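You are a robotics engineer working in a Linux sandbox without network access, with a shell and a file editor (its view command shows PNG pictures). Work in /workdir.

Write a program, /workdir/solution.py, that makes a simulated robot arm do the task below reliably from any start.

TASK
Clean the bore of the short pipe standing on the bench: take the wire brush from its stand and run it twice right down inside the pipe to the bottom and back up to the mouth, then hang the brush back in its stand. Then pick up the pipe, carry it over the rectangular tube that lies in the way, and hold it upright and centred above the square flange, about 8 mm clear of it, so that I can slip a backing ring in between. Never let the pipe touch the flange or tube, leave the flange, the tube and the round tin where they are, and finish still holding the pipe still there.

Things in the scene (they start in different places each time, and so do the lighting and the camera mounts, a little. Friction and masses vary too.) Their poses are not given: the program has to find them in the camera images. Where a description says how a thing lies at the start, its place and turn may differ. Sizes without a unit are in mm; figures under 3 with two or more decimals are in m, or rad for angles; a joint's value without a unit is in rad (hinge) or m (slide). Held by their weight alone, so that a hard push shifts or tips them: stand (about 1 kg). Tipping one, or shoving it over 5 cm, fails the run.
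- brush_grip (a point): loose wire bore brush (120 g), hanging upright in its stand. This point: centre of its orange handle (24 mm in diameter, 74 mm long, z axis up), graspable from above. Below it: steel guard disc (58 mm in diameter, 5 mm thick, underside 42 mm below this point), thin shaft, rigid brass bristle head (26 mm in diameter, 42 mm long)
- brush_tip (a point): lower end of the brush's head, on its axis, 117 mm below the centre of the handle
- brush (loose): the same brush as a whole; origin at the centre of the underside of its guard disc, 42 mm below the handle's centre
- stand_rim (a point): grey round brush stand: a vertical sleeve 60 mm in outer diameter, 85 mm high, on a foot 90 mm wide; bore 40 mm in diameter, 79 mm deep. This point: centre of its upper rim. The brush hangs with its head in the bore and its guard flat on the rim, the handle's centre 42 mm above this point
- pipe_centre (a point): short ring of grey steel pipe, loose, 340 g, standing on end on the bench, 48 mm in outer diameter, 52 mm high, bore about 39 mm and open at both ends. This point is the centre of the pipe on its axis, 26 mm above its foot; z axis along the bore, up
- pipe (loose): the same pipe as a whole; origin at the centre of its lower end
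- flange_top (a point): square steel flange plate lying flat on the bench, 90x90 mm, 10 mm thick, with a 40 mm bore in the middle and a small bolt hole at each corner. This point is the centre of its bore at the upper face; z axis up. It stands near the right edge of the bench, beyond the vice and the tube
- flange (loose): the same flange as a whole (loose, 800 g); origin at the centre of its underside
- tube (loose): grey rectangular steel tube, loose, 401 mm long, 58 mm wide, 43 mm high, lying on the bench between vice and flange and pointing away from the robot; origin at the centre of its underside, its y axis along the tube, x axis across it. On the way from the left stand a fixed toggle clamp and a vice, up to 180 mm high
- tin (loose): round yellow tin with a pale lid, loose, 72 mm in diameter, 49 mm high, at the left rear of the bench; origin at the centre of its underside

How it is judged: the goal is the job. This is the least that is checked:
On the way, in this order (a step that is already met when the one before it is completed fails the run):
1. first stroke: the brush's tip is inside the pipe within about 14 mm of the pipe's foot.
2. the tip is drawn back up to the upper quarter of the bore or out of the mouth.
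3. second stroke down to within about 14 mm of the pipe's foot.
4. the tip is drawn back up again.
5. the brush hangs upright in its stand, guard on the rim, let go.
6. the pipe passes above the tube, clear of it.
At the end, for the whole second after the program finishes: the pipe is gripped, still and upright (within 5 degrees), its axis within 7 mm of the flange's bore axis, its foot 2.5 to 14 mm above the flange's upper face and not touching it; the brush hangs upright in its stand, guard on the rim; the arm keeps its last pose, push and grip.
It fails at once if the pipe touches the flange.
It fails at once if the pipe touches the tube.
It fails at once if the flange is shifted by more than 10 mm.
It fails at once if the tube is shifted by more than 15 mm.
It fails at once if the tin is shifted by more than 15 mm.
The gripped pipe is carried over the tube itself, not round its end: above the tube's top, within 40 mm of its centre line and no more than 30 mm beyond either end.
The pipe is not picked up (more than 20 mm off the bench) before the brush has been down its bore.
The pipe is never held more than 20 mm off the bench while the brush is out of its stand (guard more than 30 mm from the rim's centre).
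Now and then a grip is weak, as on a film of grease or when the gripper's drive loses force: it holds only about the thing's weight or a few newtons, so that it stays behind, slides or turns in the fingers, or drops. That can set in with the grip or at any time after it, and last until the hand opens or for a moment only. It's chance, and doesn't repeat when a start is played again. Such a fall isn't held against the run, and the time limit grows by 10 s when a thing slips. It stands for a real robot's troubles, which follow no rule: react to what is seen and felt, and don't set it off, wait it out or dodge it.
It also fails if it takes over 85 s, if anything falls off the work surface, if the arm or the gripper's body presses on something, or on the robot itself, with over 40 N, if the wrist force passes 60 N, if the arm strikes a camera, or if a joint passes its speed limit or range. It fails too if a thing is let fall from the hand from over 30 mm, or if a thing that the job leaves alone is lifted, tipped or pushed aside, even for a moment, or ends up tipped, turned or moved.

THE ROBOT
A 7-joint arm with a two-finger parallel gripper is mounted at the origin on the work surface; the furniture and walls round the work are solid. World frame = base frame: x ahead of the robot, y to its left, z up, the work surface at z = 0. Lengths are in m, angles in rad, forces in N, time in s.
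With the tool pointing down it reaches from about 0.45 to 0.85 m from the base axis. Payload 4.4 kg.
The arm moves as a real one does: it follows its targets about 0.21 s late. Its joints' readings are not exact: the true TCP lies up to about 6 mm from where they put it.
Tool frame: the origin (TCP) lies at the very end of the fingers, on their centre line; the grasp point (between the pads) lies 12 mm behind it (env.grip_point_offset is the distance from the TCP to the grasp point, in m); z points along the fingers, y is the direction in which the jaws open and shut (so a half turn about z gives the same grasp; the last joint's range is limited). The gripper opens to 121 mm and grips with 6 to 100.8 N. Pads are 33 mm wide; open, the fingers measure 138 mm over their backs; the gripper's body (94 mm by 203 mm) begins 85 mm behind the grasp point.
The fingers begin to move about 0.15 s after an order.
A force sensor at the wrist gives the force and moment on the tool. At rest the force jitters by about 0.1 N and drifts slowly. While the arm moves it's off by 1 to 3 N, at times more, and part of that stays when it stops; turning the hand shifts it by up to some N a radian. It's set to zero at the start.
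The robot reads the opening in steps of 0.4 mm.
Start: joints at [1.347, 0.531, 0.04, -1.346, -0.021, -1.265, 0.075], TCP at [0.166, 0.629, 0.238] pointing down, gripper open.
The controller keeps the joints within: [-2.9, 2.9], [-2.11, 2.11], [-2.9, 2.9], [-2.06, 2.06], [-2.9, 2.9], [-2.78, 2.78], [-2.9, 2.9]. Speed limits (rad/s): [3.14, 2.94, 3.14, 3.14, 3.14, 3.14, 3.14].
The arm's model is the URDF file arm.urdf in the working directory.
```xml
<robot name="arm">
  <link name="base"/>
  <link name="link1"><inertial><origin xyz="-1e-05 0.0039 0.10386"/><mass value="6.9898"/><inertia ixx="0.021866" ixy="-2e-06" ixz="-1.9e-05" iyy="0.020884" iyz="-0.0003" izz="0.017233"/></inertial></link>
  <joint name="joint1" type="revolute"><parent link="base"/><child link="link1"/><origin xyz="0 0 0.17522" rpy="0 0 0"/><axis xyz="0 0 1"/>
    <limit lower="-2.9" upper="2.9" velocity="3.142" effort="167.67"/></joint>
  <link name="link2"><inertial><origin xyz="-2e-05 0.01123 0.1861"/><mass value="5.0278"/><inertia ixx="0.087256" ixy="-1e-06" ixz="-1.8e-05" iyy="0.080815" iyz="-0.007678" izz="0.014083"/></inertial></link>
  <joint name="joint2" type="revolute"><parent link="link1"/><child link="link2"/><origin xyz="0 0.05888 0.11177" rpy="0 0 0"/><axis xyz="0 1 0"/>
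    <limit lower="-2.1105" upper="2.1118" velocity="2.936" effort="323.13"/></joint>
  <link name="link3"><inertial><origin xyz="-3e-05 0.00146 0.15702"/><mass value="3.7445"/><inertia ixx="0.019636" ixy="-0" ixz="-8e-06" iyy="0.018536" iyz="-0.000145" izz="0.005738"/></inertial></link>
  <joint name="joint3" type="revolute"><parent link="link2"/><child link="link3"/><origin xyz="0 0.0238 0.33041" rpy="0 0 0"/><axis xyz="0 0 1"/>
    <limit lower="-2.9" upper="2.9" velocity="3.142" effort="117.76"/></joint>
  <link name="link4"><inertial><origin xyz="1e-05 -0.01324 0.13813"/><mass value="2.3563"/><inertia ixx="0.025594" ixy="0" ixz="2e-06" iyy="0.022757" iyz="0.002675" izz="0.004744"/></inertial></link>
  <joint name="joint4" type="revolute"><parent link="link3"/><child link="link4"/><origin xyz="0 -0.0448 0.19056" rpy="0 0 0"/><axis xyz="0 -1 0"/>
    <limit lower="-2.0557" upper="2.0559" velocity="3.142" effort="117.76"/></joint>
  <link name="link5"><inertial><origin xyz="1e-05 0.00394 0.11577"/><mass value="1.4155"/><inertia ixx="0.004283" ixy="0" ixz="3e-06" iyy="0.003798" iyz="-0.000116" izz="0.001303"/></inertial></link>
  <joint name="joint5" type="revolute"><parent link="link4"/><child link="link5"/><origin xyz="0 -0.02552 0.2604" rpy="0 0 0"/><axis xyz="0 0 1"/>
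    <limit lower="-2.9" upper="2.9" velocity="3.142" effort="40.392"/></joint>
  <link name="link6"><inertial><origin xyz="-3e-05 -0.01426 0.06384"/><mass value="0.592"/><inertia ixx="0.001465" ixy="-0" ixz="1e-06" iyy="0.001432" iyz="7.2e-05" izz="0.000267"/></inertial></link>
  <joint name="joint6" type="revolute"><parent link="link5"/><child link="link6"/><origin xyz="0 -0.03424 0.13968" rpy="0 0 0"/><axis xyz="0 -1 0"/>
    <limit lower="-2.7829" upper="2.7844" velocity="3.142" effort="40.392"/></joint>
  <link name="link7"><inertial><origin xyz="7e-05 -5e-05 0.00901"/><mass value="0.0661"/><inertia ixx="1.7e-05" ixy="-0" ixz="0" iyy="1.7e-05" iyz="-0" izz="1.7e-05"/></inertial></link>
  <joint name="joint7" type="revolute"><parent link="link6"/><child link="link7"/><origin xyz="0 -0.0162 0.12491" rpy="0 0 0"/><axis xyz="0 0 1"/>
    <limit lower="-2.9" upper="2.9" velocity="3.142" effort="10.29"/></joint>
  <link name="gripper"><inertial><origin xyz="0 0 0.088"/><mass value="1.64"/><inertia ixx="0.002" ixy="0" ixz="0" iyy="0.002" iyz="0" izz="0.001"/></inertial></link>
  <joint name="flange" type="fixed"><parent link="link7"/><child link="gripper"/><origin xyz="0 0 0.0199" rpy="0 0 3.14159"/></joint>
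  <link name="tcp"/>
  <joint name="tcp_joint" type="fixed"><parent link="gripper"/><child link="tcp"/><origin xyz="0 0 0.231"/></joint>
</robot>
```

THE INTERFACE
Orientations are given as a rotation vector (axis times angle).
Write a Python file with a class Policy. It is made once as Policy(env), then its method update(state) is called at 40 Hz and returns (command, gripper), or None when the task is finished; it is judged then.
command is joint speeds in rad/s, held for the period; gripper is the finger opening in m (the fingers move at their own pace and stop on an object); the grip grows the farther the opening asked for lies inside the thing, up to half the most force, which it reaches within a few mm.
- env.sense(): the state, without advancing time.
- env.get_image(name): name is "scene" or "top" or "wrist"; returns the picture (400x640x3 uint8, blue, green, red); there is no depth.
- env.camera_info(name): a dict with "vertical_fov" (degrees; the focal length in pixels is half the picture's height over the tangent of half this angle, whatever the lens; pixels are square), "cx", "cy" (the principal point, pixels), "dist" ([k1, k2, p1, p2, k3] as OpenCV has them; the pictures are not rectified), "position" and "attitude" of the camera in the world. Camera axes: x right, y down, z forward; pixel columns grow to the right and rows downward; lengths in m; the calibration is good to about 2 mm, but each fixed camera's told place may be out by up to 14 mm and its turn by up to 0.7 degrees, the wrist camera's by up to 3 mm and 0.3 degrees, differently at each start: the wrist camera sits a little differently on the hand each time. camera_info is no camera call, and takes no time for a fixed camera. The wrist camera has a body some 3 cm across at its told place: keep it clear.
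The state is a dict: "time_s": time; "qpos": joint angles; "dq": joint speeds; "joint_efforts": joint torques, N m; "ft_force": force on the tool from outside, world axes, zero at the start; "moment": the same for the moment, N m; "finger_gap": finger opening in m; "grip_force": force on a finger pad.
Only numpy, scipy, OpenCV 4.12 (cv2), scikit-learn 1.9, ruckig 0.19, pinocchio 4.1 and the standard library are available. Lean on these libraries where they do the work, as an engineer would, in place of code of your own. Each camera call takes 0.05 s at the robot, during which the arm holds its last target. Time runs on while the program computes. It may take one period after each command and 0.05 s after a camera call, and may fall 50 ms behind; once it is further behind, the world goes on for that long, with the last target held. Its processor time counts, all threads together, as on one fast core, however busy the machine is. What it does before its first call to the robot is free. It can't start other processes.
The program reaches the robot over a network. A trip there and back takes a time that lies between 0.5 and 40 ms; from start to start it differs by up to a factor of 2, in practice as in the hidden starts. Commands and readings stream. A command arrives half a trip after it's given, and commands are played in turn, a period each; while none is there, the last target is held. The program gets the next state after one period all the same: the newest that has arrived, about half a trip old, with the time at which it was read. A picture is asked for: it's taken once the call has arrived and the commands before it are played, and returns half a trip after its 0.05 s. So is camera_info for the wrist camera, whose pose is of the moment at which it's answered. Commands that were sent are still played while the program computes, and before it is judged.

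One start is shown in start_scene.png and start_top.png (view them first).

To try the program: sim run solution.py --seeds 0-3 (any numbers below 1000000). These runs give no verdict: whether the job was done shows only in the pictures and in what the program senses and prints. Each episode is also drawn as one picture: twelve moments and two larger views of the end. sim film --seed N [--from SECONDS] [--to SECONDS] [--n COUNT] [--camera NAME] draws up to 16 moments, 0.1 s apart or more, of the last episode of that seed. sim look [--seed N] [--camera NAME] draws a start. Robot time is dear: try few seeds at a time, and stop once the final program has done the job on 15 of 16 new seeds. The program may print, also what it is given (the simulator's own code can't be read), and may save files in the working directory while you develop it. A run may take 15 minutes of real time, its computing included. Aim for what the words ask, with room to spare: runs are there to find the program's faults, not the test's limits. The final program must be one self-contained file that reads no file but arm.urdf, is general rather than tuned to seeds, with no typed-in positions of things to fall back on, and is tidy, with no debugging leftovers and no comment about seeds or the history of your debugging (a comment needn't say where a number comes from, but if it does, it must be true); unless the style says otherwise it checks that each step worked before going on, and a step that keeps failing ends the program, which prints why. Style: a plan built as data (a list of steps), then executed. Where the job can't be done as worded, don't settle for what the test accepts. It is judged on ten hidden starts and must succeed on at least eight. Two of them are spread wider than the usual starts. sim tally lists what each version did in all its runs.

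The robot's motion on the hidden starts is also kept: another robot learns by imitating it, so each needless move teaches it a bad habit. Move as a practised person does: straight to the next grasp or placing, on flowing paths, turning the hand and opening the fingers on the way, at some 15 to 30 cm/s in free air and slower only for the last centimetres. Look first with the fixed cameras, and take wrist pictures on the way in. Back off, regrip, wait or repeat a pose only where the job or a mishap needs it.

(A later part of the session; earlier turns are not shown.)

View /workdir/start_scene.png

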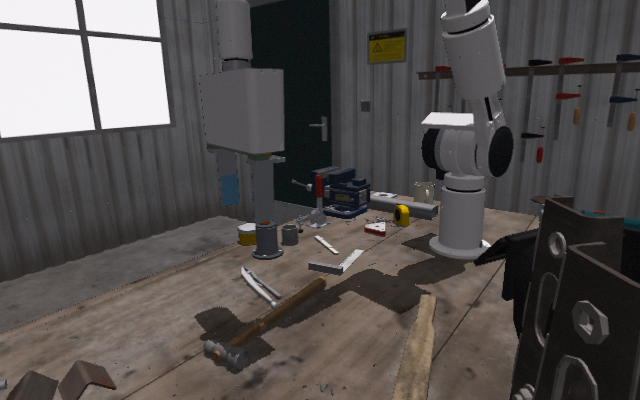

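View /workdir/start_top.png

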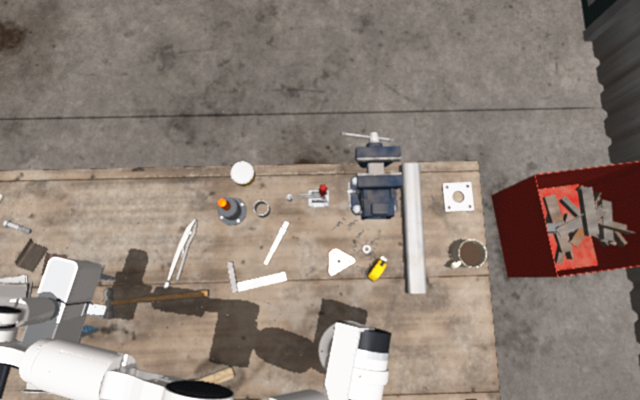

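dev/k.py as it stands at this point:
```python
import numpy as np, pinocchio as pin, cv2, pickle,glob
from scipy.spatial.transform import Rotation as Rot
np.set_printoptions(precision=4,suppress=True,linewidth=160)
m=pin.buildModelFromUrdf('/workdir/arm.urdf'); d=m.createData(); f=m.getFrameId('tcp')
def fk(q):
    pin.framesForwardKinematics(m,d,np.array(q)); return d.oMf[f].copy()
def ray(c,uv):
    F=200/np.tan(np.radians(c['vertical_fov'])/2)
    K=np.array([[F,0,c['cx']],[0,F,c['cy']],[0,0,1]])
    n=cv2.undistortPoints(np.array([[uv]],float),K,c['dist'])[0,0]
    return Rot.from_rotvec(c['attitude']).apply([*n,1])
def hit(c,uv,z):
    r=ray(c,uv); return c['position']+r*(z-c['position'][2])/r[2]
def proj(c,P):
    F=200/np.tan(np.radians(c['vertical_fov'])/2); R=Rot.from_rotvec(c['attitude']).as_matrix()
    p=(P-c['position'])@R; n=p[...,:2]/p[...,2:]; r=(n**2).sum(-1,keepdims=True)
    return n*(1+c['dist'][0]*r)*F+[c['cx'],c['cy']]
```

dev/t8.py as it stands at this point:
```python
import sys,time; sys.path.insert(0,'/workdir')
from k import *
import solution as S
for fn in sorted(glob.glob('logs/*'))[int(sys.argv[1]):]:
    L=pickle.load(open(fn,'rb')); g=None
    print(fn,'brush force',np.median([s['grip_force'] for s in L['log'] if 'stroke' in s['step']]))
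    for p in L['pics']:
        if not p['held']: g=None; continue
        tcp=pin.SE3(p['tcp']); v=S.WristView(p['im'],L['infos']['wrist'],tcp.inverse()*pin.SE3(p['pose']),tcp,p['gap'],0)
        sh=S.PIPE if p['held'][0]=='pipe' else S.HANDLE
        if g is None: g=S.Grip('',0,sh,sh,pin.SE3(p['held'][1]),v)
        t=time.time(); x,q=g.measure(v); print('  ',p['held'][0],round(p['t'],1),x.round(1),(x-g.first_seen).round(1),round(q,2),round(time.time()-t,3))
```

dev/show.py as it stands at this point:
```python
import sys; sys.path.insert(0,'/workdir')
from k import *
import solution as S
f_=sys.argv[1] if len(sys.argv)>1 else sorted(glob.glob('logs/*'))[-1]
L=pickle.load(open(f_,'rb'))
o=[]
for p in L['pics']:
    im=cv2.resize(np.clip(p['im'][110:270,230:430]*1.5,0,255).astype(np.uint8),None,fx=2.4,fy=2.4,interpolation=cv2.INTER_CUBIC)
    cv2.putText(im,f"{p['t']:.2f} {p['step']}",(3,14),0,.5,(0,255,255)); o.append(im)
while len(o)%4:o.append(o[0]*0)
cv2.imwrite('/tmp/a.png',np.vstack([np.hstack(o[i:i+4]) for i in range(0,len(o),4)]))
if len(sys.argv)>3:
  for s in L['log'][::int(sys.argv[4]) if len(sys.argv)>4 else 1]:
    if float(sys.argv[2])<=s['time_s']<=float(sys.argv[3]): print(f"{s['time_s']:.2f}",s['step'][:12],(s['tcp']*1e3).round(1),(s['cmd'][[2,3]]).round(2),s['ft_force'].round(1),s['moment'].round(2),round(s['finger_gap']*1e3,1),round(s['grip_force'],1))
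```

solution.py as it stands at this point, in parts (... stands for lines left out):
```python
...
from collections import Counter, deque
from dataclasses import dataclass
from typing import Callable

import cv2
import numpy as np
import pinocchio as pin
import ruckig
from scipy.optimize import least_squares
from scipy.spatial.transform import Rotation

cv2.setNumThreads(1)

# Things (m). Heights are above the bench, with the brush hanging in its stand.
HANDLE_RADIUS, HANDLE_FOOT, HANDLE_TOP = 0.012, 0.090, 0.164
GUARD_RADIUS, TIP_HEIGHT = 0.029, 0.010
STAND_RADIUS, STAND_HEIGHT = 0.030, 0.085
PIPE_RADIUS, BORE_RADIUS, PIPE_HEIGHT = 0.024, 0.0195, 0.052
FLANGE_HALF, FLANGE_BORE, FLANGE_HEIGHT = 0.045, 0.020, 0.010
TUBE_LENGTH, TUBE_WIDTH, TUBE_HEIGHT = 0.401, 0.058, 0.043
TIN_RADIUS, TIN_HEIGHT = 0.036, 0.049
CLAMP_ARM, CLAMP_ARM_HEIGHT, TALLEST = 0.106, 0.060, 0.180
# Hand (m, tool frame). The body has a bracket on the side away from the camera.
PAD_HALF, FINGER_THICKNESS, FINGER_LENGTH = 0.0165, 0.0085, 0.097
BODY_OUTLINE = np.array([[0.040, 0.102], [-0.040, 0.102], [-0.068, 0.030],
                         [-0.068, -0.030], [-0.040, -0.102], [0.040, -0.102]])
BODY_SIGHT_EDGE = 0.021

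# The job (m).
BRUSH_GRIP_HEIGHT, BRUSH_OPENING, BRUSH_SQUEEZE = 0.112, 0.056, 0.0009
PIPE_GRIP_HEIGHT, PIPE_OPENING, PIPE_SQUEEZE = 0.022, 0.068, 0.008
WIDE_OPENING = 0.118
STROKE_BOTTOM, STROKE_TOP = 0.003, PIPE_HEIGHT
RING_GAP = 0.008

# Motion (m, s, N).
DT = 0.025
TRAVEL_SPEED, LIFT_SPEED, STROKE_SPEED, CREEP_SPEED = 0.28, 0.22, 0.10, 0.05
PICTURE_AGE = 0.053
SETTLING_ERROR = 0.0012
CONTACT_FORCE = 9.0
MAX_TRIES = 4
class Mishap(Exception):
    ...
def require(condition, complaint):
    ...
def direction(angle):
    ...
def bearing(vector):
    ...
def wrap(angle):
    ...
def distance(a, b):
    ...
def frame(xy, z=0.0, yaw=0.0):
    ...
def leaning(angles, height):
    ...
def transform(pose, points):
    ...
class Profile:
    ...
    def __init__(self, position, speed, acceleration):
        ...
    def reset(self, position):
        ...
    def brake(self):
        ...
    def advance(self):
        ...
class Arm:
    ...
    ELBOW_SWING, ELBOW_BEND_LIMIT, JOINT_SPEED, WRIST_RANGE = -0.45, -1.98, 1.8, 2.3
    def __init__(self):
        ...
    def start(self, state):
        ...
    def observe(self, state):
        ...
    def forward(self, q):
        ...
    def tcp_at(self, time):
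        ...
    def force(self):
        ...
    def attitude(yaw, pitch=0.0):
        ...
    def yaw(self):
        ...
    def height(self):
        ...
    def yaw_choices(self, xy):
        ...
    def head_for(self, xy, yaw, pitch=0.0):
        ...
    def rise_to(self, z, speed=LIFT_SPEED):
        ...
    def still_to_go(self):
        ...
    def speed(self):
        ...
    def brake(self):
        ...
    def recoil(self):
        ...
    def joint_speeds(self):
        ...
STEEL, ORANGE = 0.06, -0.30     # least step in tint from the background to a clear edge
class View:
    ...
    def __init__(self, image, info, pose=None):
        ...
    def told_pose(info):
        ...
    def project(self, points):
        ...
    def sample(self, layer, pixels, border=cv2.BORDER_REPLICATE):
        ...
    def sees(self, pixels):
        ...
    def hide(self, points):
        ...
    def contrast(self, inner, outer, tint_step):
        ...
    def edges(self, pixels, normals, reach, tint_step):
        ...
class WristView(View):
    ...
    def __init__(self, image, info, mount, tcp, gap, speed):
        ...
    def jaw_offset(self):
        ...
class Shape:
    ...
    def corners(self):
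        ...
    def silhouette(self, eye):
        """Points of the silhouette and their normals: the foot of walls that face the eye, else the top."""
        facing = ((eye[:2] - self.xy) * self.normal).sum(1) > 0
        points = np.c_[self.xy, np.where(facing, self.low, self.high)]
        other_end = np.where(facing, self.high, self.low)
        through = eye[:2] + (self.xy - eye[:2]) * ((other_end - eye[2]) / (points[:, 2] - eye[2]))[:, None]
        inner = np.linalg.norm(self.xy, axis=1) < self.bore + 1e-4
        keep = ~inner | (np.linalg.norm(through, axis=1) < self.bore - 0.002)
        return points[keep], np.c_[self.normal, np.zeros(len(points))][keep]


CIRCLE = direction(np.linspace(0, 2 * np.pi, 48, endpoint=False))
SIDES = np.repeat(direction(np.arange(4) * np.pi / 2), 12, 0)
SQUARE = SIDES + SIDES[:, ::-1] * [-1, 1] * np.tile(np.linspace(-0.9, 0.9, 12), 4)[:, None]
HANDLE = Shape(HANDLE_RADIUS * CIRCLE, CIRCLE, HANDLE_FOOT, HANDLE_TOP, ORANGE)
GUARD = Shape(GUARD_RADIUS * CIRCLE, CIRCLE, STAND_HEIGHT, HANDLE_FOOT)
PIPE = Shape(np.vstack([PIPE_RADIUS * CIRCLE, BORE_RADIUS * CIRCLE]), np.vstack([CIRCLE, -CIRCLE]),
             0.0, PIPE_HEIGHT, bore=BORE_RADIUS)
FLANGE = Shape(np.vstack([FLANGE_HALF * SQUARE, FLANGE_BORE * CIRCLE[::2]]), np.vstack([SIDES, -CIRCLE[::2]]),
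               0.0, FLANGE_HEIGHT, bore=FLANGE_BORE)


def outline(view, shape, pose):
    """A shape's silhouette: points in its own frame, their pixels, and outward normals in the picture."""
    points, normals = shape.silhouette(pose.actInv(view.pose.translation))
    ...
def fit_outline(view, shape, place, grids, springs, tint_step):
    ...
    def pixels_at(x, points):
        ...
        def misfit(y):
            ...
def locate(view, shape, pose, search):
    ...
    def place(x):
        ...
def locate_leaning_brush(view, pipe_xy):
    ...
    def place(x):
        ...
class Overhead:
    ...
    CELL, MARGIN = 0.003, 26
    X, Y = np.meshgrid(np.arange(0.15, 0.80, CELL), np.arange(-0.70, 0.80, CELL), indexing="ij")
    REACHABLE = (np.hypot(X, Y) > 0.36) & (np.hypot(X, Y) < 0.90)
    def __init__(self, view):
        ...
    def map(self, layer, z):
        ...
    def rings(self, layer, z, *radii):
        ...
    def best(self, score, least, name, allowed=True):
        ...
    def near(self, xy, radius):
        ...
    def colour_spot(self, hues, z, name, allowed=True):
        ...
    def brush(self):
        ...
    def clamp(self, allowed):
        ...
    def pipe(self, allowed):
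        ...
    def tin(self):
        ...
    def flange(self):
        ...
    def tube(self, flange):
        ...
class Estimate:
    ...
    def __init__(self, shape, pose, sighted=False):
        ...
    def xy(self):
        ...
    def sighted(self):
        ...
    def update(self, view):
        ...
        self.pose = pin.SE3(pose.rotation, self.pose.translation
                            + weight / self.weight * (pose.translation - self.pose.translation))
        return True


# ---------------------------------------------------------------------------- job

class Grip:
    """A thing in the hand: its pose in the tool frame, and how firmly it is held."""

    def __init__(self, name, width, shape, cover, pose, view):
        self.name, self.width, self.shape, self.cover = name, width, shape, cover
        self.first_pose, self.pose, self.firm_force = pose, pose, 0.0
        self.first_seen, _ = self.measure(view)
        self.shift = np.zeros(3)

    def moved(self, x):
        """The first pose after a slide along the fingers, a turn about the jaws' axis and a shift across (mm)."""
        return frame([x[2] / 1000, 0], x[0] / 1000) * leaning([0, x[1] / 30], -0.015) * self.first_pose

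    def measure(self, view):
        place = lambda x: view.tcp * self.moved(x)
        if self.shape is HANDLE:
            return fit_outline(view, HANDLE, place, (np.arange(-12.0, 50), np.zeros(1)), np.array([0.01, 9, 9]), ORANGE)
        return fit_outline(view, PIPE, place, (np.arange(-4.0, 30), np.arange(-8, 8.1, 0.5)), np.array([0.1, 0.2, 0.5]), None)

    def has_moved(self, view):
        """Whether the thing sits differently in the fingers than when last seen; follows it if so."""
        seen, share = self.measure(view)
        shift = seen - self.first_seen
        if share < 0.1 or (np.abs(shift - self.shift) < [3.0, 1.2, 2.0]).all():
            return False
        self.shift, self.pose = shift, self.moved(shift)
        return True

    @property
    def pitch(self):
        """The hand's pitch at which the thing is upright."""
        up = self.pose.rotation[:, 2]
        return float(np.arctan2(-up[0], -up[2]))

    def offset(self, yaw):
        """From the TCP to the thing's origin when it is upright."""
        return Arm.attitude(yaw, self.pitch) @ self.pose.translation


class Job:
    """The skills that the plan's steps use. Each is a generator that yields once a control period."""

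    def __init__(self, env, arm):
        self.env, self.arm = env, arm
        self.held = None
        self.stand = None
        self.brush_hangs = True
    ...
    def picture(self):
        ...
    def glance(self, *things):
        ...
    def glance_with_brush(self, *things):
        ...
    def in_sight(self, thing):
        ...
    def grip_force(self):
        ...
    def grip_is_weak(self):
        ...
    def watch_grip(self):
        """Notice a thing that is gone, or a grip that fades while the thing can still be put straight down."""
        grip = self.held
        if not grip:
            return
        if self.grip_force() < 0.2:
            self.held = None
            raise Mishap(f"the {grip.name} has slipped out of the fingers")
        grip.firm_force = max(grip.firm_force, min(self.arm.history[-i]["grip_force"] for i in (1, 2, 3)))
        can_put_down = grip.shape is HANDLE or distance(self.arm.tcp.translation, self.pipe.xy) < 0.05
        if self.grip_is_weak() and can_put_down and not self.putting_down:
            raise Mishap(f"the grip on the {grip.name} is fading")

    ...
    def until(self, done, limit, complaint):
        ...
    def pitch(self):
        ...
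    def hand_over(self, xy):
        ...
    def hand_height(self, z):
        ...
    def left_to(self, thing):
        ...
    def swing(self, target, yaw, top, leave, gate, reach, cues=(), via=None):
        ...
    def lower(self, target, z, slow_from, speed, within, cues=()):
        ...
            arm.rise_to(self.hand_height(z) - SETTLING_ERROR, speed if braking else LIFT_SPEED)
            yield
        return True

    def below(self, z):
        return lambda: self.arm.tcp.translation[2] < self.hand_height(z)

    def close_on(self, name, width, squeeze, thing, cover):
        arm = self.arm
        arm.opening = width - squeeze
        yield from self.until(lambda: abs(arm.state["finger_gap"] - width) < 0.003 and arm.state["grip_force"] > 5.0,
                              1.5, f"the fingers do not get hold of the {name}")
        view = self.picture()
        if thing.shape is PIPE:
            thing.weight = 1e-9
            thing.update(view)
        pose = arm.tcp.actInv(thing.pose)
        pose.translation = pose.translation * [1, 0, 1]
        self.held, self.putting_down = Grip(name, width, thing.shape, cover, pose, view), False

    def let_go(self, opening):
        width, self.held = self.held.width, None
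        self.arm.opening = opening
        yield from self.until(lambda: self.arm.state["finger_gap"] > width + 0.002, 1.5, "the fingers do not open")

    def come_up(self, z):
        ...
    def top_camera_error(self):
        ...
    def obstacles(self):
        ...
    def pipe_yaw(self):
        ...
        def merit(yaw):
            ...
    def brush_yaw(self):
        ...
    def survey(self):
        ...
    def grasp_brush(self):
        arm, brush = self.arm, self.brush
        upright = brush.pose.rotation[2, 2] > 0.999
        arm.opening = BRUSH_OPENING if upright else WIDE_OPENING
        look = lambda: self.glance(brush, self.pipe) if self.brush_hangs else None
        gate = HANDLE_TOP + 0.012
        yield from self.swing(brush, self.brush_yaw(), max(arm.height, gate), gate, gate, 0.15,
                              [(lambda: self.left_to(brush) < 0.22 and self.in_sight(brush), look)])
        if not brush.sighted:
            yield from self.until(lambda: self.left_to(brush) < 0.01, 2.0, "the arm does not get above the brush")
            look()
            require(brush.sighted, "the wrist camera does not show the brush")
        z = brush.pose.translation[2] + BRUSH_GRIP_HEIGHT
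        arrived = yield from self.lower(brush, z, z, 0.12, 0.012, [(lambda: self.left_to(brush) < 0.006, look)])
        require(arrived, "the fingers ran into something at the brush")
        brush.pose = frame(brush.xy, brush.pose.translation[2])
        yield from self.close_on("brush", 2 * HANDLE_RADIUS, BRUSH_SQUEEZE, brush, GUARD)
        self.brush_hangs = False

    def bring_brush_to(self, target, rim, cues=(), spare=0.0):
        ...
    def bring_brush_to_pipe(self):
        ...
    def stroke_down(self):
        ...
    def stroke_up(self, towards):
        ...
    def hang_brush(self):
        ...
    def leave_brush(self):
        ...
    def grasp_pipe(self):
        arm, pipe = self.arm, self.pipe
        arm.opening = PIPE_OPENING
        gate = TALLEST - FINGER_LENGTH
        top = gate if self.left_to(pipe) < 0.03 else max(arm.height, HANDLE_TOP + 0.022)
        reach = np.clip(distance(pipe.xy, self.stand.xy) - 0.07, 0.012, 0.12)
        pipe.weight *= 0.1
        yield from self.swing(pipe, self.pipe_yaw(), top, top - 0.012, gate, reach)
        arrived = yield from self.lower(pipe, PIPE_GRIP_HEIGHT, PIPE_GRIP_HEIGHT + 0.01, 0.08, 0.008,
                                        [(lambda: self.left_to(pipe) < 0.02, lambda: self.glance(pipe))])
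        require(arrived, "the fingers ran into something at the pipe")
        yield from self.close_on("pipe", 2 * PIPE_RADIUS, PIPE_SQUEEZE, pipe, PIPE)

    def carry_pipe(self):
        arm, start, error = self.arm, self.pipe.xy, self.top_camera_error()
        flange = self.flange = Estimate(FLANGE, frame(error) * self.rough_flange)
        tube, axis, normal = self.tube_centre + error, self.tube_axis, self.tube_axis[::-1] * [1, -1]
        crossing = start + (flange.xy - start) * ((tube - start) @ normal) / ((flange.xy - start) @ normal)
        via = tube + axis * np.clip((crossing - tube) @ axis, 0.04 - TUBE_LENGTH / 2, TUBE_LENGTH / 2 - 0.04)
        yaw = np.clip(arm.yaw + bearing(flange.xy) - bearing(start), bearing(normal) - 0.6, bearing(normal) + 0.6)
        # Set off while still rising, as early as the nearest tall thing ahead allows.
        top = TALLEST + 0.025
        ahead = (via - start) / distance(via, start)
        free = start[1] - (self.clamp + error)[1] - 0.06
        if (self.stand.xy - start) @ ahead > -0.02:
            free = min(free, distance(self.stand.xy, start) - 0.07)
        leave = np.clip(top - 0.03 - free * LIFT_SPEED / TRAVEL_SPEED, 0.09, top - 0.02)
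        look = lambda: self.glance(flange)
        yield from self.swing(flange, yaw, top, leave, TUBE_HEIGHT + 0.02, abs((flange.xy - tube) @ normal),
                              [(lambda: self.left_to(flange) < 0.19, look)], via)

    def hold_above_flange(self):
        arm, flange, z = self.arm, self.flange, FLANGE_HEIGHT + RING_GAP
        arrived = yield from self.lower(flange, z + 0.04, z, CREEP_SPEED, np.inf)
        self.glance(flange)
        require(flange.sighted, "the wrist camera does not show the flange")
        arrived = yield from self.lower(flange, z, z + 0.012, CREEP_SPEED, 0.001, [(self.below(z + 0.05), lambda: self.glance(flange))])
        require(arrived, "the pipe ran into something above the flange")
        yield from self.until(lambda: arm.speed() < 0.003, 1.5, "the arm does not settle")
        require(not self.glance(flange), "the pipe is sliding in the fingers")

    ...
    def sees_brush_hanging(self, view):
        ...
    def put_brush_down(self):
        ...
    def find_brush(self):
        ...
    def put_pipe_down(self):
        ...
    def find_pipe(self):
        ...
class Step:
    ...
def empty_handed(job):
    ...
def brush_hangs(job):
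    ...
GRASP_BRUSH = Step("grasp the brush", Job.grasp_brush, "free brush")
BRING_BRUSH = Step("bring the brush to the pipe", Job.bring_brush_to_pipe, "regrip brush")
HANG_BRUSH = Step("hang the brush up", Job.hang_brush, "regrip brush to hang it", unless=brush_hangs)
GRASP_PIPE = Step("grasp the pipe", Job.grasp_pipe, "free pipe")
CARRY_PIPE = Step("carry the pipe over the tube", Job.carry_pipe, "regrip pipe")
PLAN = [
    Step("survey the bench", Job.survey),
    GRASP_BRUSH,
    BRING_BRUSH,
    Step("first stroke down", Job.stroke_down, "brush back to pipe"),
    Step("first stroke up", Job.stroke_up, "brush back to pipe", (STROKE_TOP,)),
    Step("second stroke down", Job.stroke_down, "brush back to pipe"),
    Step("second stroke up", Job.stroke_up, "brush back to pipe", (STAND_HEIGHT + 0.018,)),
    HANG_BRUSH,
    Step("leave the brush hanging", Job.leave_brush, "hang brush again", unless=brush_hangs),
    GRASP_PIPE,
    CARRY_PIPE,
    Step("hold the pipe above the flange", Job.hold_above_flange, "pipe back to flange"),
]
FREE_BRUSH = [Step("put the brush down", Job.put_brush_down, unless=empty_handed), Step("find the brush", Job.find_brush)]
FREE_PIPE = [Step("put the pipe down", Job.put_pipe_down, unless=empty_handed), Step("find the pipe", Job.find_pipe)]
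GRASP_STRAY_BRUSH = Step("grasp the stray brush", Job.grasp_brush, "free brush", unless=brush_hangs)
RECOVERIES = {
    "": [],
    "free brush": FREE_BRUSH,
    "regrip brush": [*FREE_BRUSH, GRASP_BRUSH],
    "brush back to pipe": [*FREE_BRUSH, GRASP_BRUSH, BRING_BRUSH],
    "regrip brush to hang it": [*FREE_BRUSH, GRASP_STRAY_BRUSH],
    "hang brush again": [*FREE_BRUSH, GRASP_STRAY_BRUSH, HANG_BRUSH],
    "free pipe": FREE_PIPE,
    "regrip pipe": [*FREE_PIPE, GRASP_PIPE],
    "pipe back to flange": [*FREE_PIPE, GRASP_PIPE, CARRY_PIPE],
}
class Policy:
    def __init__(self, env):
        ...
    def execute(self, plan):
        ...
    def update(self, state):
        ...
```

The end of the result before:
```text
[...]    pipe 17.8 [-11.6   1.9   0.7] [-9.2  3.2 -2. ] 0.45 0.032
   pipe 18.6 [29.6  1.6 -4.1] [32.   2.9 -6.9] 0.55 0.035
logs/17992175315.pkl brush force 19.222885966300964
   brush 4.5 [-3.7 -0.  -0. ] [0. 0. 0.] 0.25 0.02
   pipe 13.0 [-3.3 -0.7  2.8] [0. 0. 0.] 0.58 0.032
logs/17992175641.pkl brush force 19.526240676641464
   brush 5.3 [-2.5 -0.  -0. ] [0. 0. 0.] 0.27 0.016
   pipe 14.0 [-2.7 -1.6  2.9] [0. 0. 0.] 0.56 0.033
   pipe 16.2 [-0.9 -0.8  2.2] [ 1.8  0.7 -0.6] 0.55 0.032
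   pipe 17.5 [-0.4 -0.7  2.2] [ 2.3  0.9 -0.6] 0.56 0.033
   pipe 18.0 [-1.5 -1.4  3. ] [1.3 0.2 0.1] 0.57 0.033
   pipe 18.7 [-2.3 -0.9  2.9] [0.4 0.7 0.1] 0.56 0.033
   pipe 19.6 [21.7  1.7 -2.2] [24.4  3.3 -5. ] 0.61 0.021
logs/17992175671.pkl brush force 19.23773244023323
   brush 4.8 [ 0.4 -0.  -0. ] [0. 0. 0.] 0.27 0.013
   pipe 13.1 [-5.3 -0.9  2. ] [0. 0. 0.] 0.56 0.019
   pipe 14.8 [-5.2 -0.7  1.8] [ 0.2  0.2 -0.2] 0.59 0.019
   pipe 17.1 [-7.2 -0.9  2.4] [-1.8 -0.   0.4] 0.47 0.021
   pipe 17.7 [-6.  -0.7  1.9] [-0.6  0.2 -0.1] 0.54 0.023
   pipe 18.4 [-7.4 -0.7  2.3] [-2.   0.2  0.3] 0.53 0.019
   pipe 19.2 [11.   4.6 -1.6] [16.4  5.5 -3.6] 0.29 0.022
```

```bash
cd /workdir; python3 - <<'E'
s=open('solution.py').read()
def between(a,b,new):
    global s
    i=s.index(a); j=s.index(b,i) if b else len(s); s=s[:i]+new+s[j:]
between("    def __init__(self, name, width, shape, cover, pose, view):","    @property\n    def pitch",'''    def __init__(self, name, width, shape, cover, pose, view):
        self.name, self.width, self.shape, self.cover = name, width, shape, cover
        self.first_pose = self.first_look = self.pose = pose
        self.shift, self.firm_force = np.zeros(3), 0.0
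        self.first_look = self.movement(self.measure(view, 0.0)[0]) * pose

    @staticmethod
    def movement(x):
        """A slide along the fingers, a turn about the jaws' axis and a shift across the pads, each in mm."""
        return frame([x[2] / 1000, 0], x[0] / 1000) * leaning([0, x[1] / 30], -0.015)

    def measure(self, view, search):
        def place(x):
            return view.tcp * self.movement(x) * self.first_look

        if self.shape is HANDLE:
            return fit_outline(view, HANDLE, place, (np.arange(-12.0, 12 + 35 * search), np.zeros(1)),
                               np.array([0.01, 9, 9]), ORANGE)
        return fit_outline(view, PIPE, place, (search * np.arange(-4.0, 30), search * np.arange(-8, 8.1, 0.5)),
                           np.array([0.15, 0.4, 0.4 + 3 * search]), None)

    def has_moved(self, view):
        """Whether the thing sits differently in the fingers than when last seen; follows it if so."""
        shift, share = self.measure(view, 1.0)
        if share < 0.1 or (np.abs(shift - self.shift)[:2] < [2.5, 1.2]).all():
            return False
        self.shift, self.pose = shift, self.movement(shift) * self.first_pose
        return True

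''')
open('solution.py','w').write(s)
E
cd dev; cat > t8.py <<'E'
import sys,time; sys.path.insert(0,'/workdir')
from k import *
import solution as S
o=[]
for fn in sorted(glob.glob('logs/*'))[int(sys.argv[1]):]:
    L=pickle.load(open(fn,'rb')); g=None
    print(fn)
    for p in L['pics']:
        if not p['held']: g=None; continue
        tcp=pin.SE3(p['tcp']); v=S.WristView(p['im'],L['infos']['wrist'],tcp.inverse()*pin.SE3(p['pose']),tcp,p['gap'],0)
        sh=S.PIPE if p['held'][0]=='pipe' else S.HANDLE
        if g is None:
            P=pin.SE3(p['held'][1])
            if sh is S.PIPE: W,q=S.locate(v,sh,tcp*P,.009); print('  ref',((tcp.inverse()*W).translation-P.translation)*1e3,q); P=tcp.inverse()*W
            g=S.Grip('',0,sh,sh,P,v); print('  first',(g.first_look.translation-P.translation)*1e3)
        t=time.time(); x,q=g.measure(v,1.); print('  ',p['held'][0],round(p['t'],1),x.round(1),round(q,2),round(time.time()-t,3))
        pts,px,n=S.outline(v,sh,tcp*g.movement(x)*g.first_look)
    
        im=cv2.resize(np.clip(p['im'][180:260,285:375]*1.5,0,255).astype(np.uint8),None,fx=3,fy=3,interpolation=cv2.INTER_CUBIC)
        for a,gg in zip(px,v.sees(px)): cv2.circle(im,tuple(((a-[285,180]+.5)*3).astype(int)),1,(0,255,0) if gg else (0,0,255),-1)
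        o.append(im)
while len(o)%7:o.append(o[0]*0)
cv2.imwrite('/tmp/a.png',np.vstack([np.hstack(o[i:i+7]) for i in range(0,len(o),7)]))
E
python3 t8.py 0
```

View /tmp/a.png

```text
logs/17992173831.pkl
  first [0.0464 0.     0.6891]
   brush 4.7 [ 0. -0. -0.] 0.27 0.017
  ref [ 1.3846 -0.2475  0.0028] 0.5316455696202531
  first [ 1.9216  0.     -9.193 ]
   pipe 13.1 [-0.1 -0.   0. ] 0.5 0.021
   pipe 14.7 [ 1.3 -0.3 -0.6] 0.56 0.021
   pipe 16.3 [ 3.4 -0.3 -1.2] 0.56 0.023
   pipe 16.6 [ 3.3 -0.5 -1.3] 0.51 0.028
   pipe 17.4 [-0.4 -0.1 -0. ] 0.46 0.025
   pipe 18.2 [ 2.9 -0.1 -1.1] 0.59 0.028
logs/17992174994.pkl
  first [0.2894 0.     3.346 ]
   brush 4.8 [-0.1  0.1 -0. ] 0.29 0.016
  ref [ 0.8452 -0.411   0.0014] 0.5822784810126582
  first [-0.2616  0.     -3.1141]
   pipe 13.2 [-0.1 -0.   0. ] 0.55 0.02
   pipe 15.4 [-2.8  0.9  0.1] 0.58 0.03
   pipe 16.8 [-0.8  0.1  0.1] 0.56 0.028
   pipe 17.3 [-1.7  0.4  0.3] 0.53 0.03
   pipe 18.0 [-0.3  0.2  0. ] 0.56 0.026
   pipe 18.8 [-0.6  0.2  0.1] 0.59 0.024
logs/17992175023.pkl
  first [0.348  0.     8.8459]
   brush 5.0 [-4.   0.1  0. ] 0.27 0.012
  ref [ 1.1425 -0.6419  0.0003] 0.5822784810126582
  first [ 0.2065  0.     -2.4867]
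   pipe 13.2 [-0.1  0.   0. ] 0.57 0.026
   pipe 15.3 [-0.2 -0.2  0.1] 0.59 0.027
   pipe 16.8 [-0.8  0.2  0.1] 0.56 0.027
   pipe 17.3 [-0.1  0.4 -0. ] 0.53 0.033
   pipe 17.9 [ 6.1 -1.4  0.5] 0.56 0.035
   pipe 18.7 [-1.   0.1  0.1] 0.58 0.036
logs/17992175053.pkl
  first [ 0.1037  0.     -4.4432]
   brush 4.8 [ 1.2 -0.  -0. ] 0.25 0.022
  ref [ 1.5568 -0.2543  0.0035] 0.5949367088607594
  first [ 0.1286  0.     -3.3986]
   pipe 13.0 [-0.1 -0.1  0. ] 0.6 0.032
   pipe 15.2 [-0.8  0.1  0.3] 0.56 0.035
   pipe 16.6 [-2.5 -0.1  0.8] 0.54 0.026
   pipe 17.0 [-1.6 -0.1  0.4] 0.51 0.02
   pipe 17.8 [-2.8  0.   0.7] 0.53 0.03
   pipe 18.6 [-0.8  0.1  0.2] 0.59 0.029
logs/17992175315.pkl
  first [-0.0214  0.     -3.6604]
   brush 4.5 [-0.3 -0.  -0. ] 0.25 0.019
  ref [ 1.4828 -0.1403  0.0021] 0.6075949367088608
  first [ 0.6792  0.     -3.7202]
   pipe 13.0 [-0.1 -0.1  0. ] 0.59 0.023
logs/17992175641.pkl
  first [-0.0233  0.     -2.4789]
   brush 5.3 [-4.6 -0.  -0. ] 0.23 0.015
  ref [ 1.5062 -0.4548  0.0025] 0.5949367088607594
  first [ 0.08    0.     -4.1375]
   pipe 14.0 [-0.3 -0.2  0. ] 0.54 0.025
   pipe 16.2 [ 0.5  0.6 -0.2] 0.56 0.021
   pipe 17.5 [ 0.4  1.  -0.1] 0.57 0.026
   pipe 18.0 [0.9 0.4 0.1] 0.56 0.03
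   pipe 18.7 [0.4 0.8 0.1] 0.54 0.033
   pipe 19.6 [ 1.1  0.7 -0.2] 0.59 0.031
logs/17992175671.pkl
  first [-0.0145  0.      0.3867]
   brush 4.8 [ 0.1 -0.  -0. ] 0.27 0.021
  ref [ 0.1957 -0.2747 -0.0008] 0.569620253164557
  first [ 1.0725  0.     -6.0117]
   pipe 13.1 [-0.1 -0.1  0. ] 0.59 0.027
   pipe 14.8 [-0.2  0.   0. ] 0.59 0.033
   pipe 17.1 [-1. -0.  0.] 0.53 0.031
   pipe 17.7 [-1.   0.1  0. ] 0.56 0.031
   pipe 18.4 [-1.2  0.2  0.1] 0.54 0.034
   pipe 19.2 [-0.9  0.2 -0.1] 0.59 0.037
```

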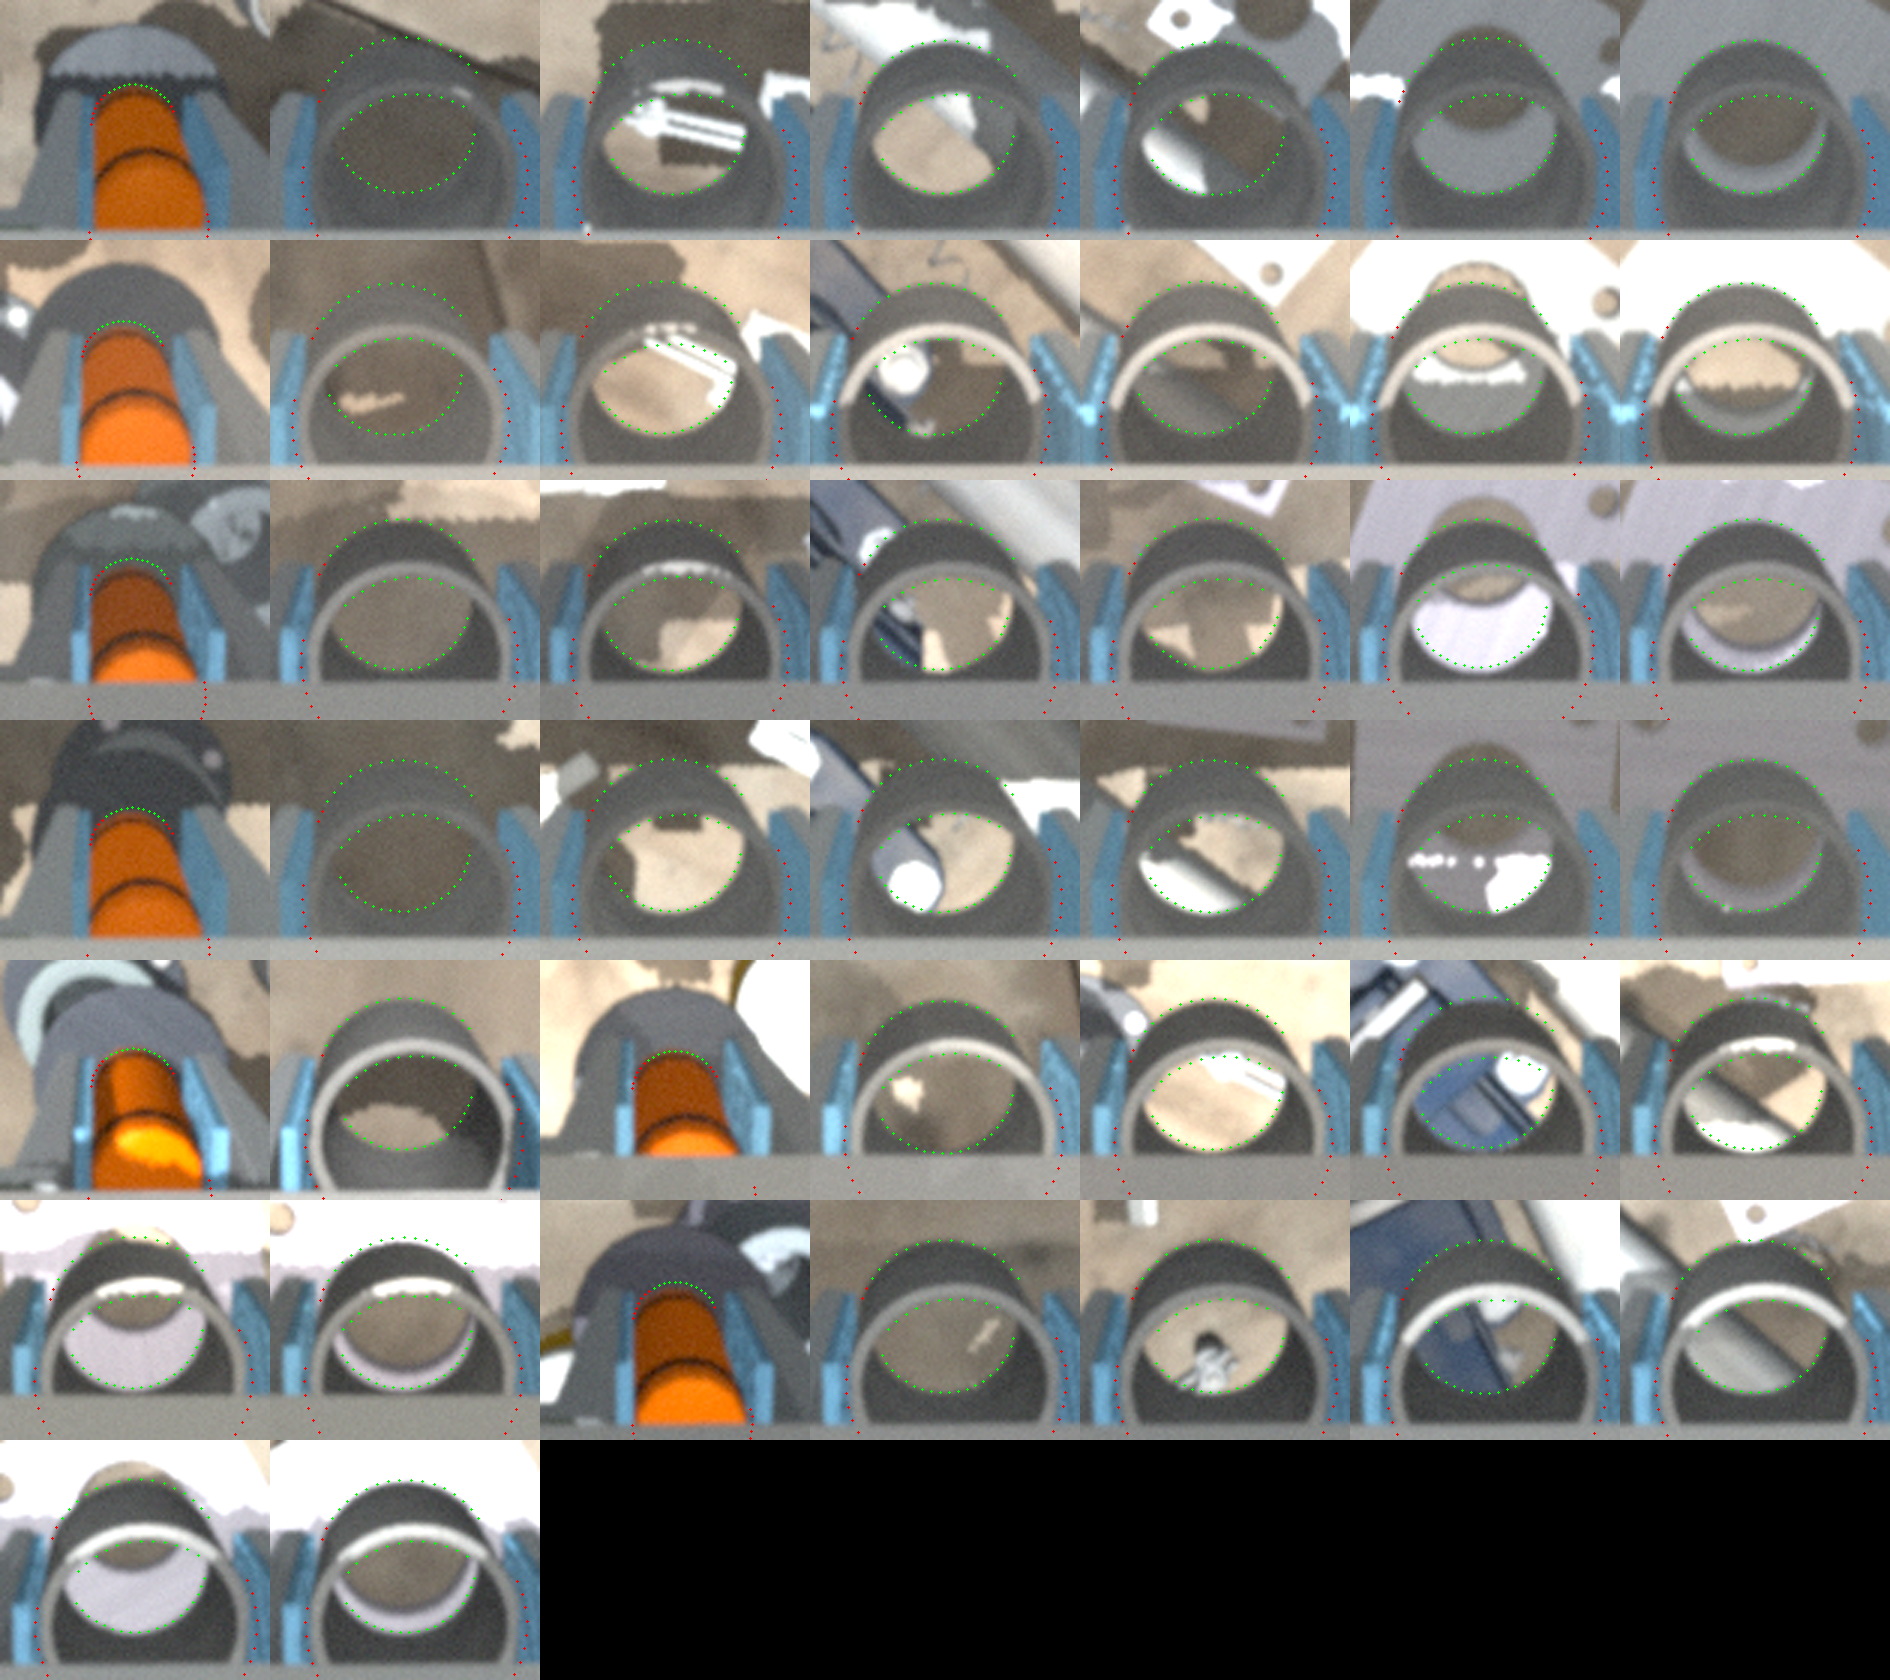

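```bash
cd /workdir; python3 - <<'E'
s=open('solution.py').read()
def between(a,b,new):
    global s
    i=s.index(a); j=s.index(b,i) if b else len(s); s=s[:i]+new+s[j:]
def rep(a,b):
    global s
    assert s.count(a)==1,(a,s.count(a)); s=s.replace(a,b)
between("class Grip:","    @property\n    def pitch",'''class Grip:
    """A thing in the hand: its pose in the tool frame, and how firmly it is held."""

    def __init__(self, pose):
        self.first_pose = self.pose = pose
        self.shift, self.firm_force = np.zeros(2), 0.0

    @staticmethod
    def movement(shift):
        """A slide along the fingers and a turn about the jaws' axis, both in mm of movement."""
        return frame([0, 0], shift[0] / 1000) * leaning([0, shift[1] / 30], -0.015)

    def has_moved(self, view):
        """Whether the thing sits differently in the fingers than when last seen; follows it if so."""
        shift = self.measure(view)
        if (np.abs(shift - self.shift) < [2.5, 1.2]).all():
            return False
        self.shift, self.pose = shift, self.movement(shift) * self.first_pose
        return True

''')
rep('''class Job:
''','''class BrushGrip(Grip):
    """Follows the brush by the dark band near the top of its handle."""

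    name, width, squeeze, cover = "brush", 2 * HANDLE_RADIUS, 0.0009, GUARD

    def __init__(self, pose, view):
        super().__init__(pose)
        self.first_band = self.band(view)

    def band(self, view):
        heights = np.arange(HANDLE_TOP + 0.010, HANDLE_FOOT, -0.0005)
        front = HANDLE_RADIUS * direction(np.linspace(-0.6, 0.3, 7))
        points = np.concatenate(np.broadcast_arrays(front[None], heights[:, None, None]), -1)[..., :3]
        pixels = view.project(transform(view.tcp, points * [1, 1, -1] + self.first_pose.translation))
        red = view.sample(view.image[..., 2].astype(np.float32), pixels).mean(1)
        orange = view.sample(view.tint, pixels).mean(1) < ORANGE
        flanks = np.minimum(red[:-16], red[16:])
        dip = (1 - red[8:-8] / flanks) * (orange[:-16] & orange[16:])
        peaks, _ = find_peaks(dip, height=0.12)
        require(len(peaks), "the brush is not to be seen in the fingers")
        return heights[8 + peaks[0]]

    def measure(self, view):
        return np.array([1000 * (self.first_band - self.band(view)), 0.0])


class PipeGrip(Grip):
    """Follows the pipe by its silhouette and rim, whatever lies behind them."""

    name, width, squeeze, cover = "pipe", 2 * PIPE_RADIUS, 0.008, PIPE

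    def __init__(self, pose, view):
        super().__init__(pose)
        self.first_look = np.zeros(2)
        self.first_look = self.measure(view, slides=np.arange(-6.0, 7), turns=np.arange(-2, 2.1, 0.5))

    def measure(self, view, slides=np.arange(-4.0, 30), turns=np.arange(-8, 8.1, 0.5)):
        def place(x):
            return view.tcp * self.movement(self.first_look + x) * self.first_pose

        shift, share = fit_outline(view, RIMMED_PIPE, place, (slides, turns), np.array([0.1, 0.3]), None)
        return shift if share > 0.2 else self.shift


class Job:
''')
rep("from scipy.spatial.transform","from scipy.signal import find_peaks\nfrom scipy.spatial.transform")
rep("BRUSH_GRIP_HEIGHT, BRUSH_OPENING, BRUSH_SQUEEZE = 0.112, 0.056, 0.0009\nPIPE_GRIP_HEIGHT, PIPE_OPENING, PIPE_SQUEEZE = 0.022, 0.068, 0.008","BRUSH_GRIP_HEIGHT, BRUSH_OPENING = 0.112, 0.056\nPIPE_GRIP_HEIGHT, PIPE_OPENING = 0.022, 0.068")
rep('''FLANGE = Shape(''','''RIMMED_PIPE = Shape(np.vstack([PIPE.xy, PIPE_RADIUS * CIRCLE]), np.vstack([PIPE.normal, CIRCLE]),
                    np.repeat([0.0, 0.0, PIPE_HEIGHT], len(CIRCLE)), PIPE_HEIGHT, bore=BORE_RADIUS)
FLANGE = Shape(''')
between("    def close_on(","    def let_go",'''    def close_on(self, kind, thing):
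        arm = self.arm
        arm.opening = kind.width - kind.squeeze
        yield from self.until(lambda: abs(arm.state["finger_gap"] - kind.width) < 0.003 and arm.state["grip_force"] > 5.0,
                              1.5, f"the fingers do not get hold of the {kind.name}")
        view = self.picture()
        if kind is PipeGrip:
            thing.weight = 1e-9
            thing.update(view)
        pose = arm.tcp.actInv(thing.pose)
        pose.translation = pose.translation * [1, 0, 1]
        self.held, self.putting_down = kind(pose, view), False

''')
rep('self.close_on("brush", 2 * HANDLE_RADIUS, BRUSH_SQUEEZE, brush, GUARD)','self.close_on(BrushGrip, brush)')
rep('self.close_on("pipe", 2 * PIPE_RADIUS, PIPE_SQUEEZE, pipe, PIPE)','self.close_on(PipeGrip, pipe)')
rep('grip.shape is HANDLE or','isinstance(grip, BrushGrip) or')
between("        arrived = yield from self.lower(flange, z + 0.04","        require(arrived, \"the pipe ran",'''        look = lambda: self.glance(flange)
        if not flange.sighted:
            yield from self.until(lambda: self.left_to(flange) < 0.02, 2.0, "the arm does not get above the flange")
            look()
            require(flange.sighted, "the wrist camera does not show the flange")
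        arrived = yield from self.lower(flange, z, z + 0.012, CREEP_SPEED, 0.001, [(self.below(z + 0.07), look)])
''')
open('solution.py','w').write(s)
E
cd dev; cat > t8.py <<'E'
import sys,time; sys.path.insert(0,'/workdir')
from k import *
import solution as S
o=[]
for fn in sorted(glob.glob('logs/*'))[int(sys.argv[1]):]:
    L=pickle.load(open(fn,'rb')); g=None
    print(fn)
    for p in L['pics']:
        if not p['held']: g=None; continue
        tcp=pin.SE3(p['tcp']); v=S.WristView(p['im'],L['infos']['wrist'],tcp.inverse()*pin.SE3(p['pose']),tcp,p['gap'],0)
        if g is None:
            P=pin.SE3(p['held'][1])
            if p['held'][0]=='pipe': W,q=S.locate(v,S.PIPE,tcp*P,.009); P=tcp.inverse()*W; g=S.PipeGrip(P,v); print('  first',g.first_look)
            else: g=S.BrushGrip(P,v); print('  band',g.first_band)
        x=g.measure(v); print('    ',p['held'][0],round(p['t'],1),x.round(1))
E
python3 t8.py 0
```

```text
logs/17992173831.pkl
  band 0.1505
     brush 4.7 [0. 0.]
  first [ 0.865  -0.9054]
     pipe 13.1 [-0.1  0. ]
     pipe 14.7 [-0.2 -0.4]
     pipe 16.3 [-0.4  0.2]
     pipe 16.6 [-0.4 -0. ]
     pipe 17.4 [-0.2 -0.1]
     pipe 18.2 [-0.3 -0.1]
logs/17992174994.pkl
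  band 0.1515
     brush 4.8 [0. 0.]
  first [ 0.7309 -0.6167]
     pipe 13.2 [0. 0.]
     pipe 15.4 [-2.2 -0.4]
     pipe 16.8 [-0.4 -0.3]
     pipe 17.3 [-0.2 -0.2]
     pipe 18.0 [ 0.1 -0.3]
     pipe 18.8 [-0.1 -0.3]
logs/17992175023.pkl
  band 0.1535
     brush 5.0 [0. 0.]
  first [ 0.6954 -0.6002]
     pipe 13.2 [0. 0.]
     pipe 15.3 [ 0.3 -0.2]
     pipe 16.8 [-0.3 -0. ]
     pipe 17.3 [0.4 0.1]
     pipe 17.9 [-0.8 -0.1]
     pipe 18.7 [-0.6 -0.1]
logs/17992175053.pkl
  band 0.157
     brush 4.8 [0. 0.]
  first [ 1.0539 -0.7139]
     pipe 13.0 [-0.  -0.3]
     pipe 15.2 [ 0.5 -0.2]
     pipe 16.6 [-0.2 -0.1]
     pipe 17.0 [-3.1  0.3]
     pipe 17.8 [-0.1 -0.2]
     pipe 18.6 [ 0.  -0.2]
logs/17992175315.pkl
  band 0.1505
     brush 4.5 [0. 0.]
  first [ 1.2029 -0.8921]
     pipe 13.0 [ 0.1 -0. ]
logs/17992175641.pkl
  band 0.154
     brush 5.3 [0. 0.]
  first [ 1.326 -1.038]
     pipe 14.0 [-0. -0.]
     pipe 16.2 [-0.4  0.1]
     pipe 17.5 [0.2 0.2]
     pipe 18.0 [ 1.3 -0.1]
     pipe 18.7 [0.8 0. ]
     pipe 19.6 [1.6 0.1]
logs/17992175671.pkl
  band 0.1595
     brush 4.8 [0. 0.]
  first [ 0.395  -0.7196]
     pipe 13.1 [ 0. -0.]
     pipe 14.8 [-0.2 -0.1]
     pipe 17.1 [-1.  -0.1]
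     pipe 17.7 [-0.8 -0.2]
     pipe 18.4 [-0.9 -0.2]
     pipe 19.2 [-0.   0.2]
```

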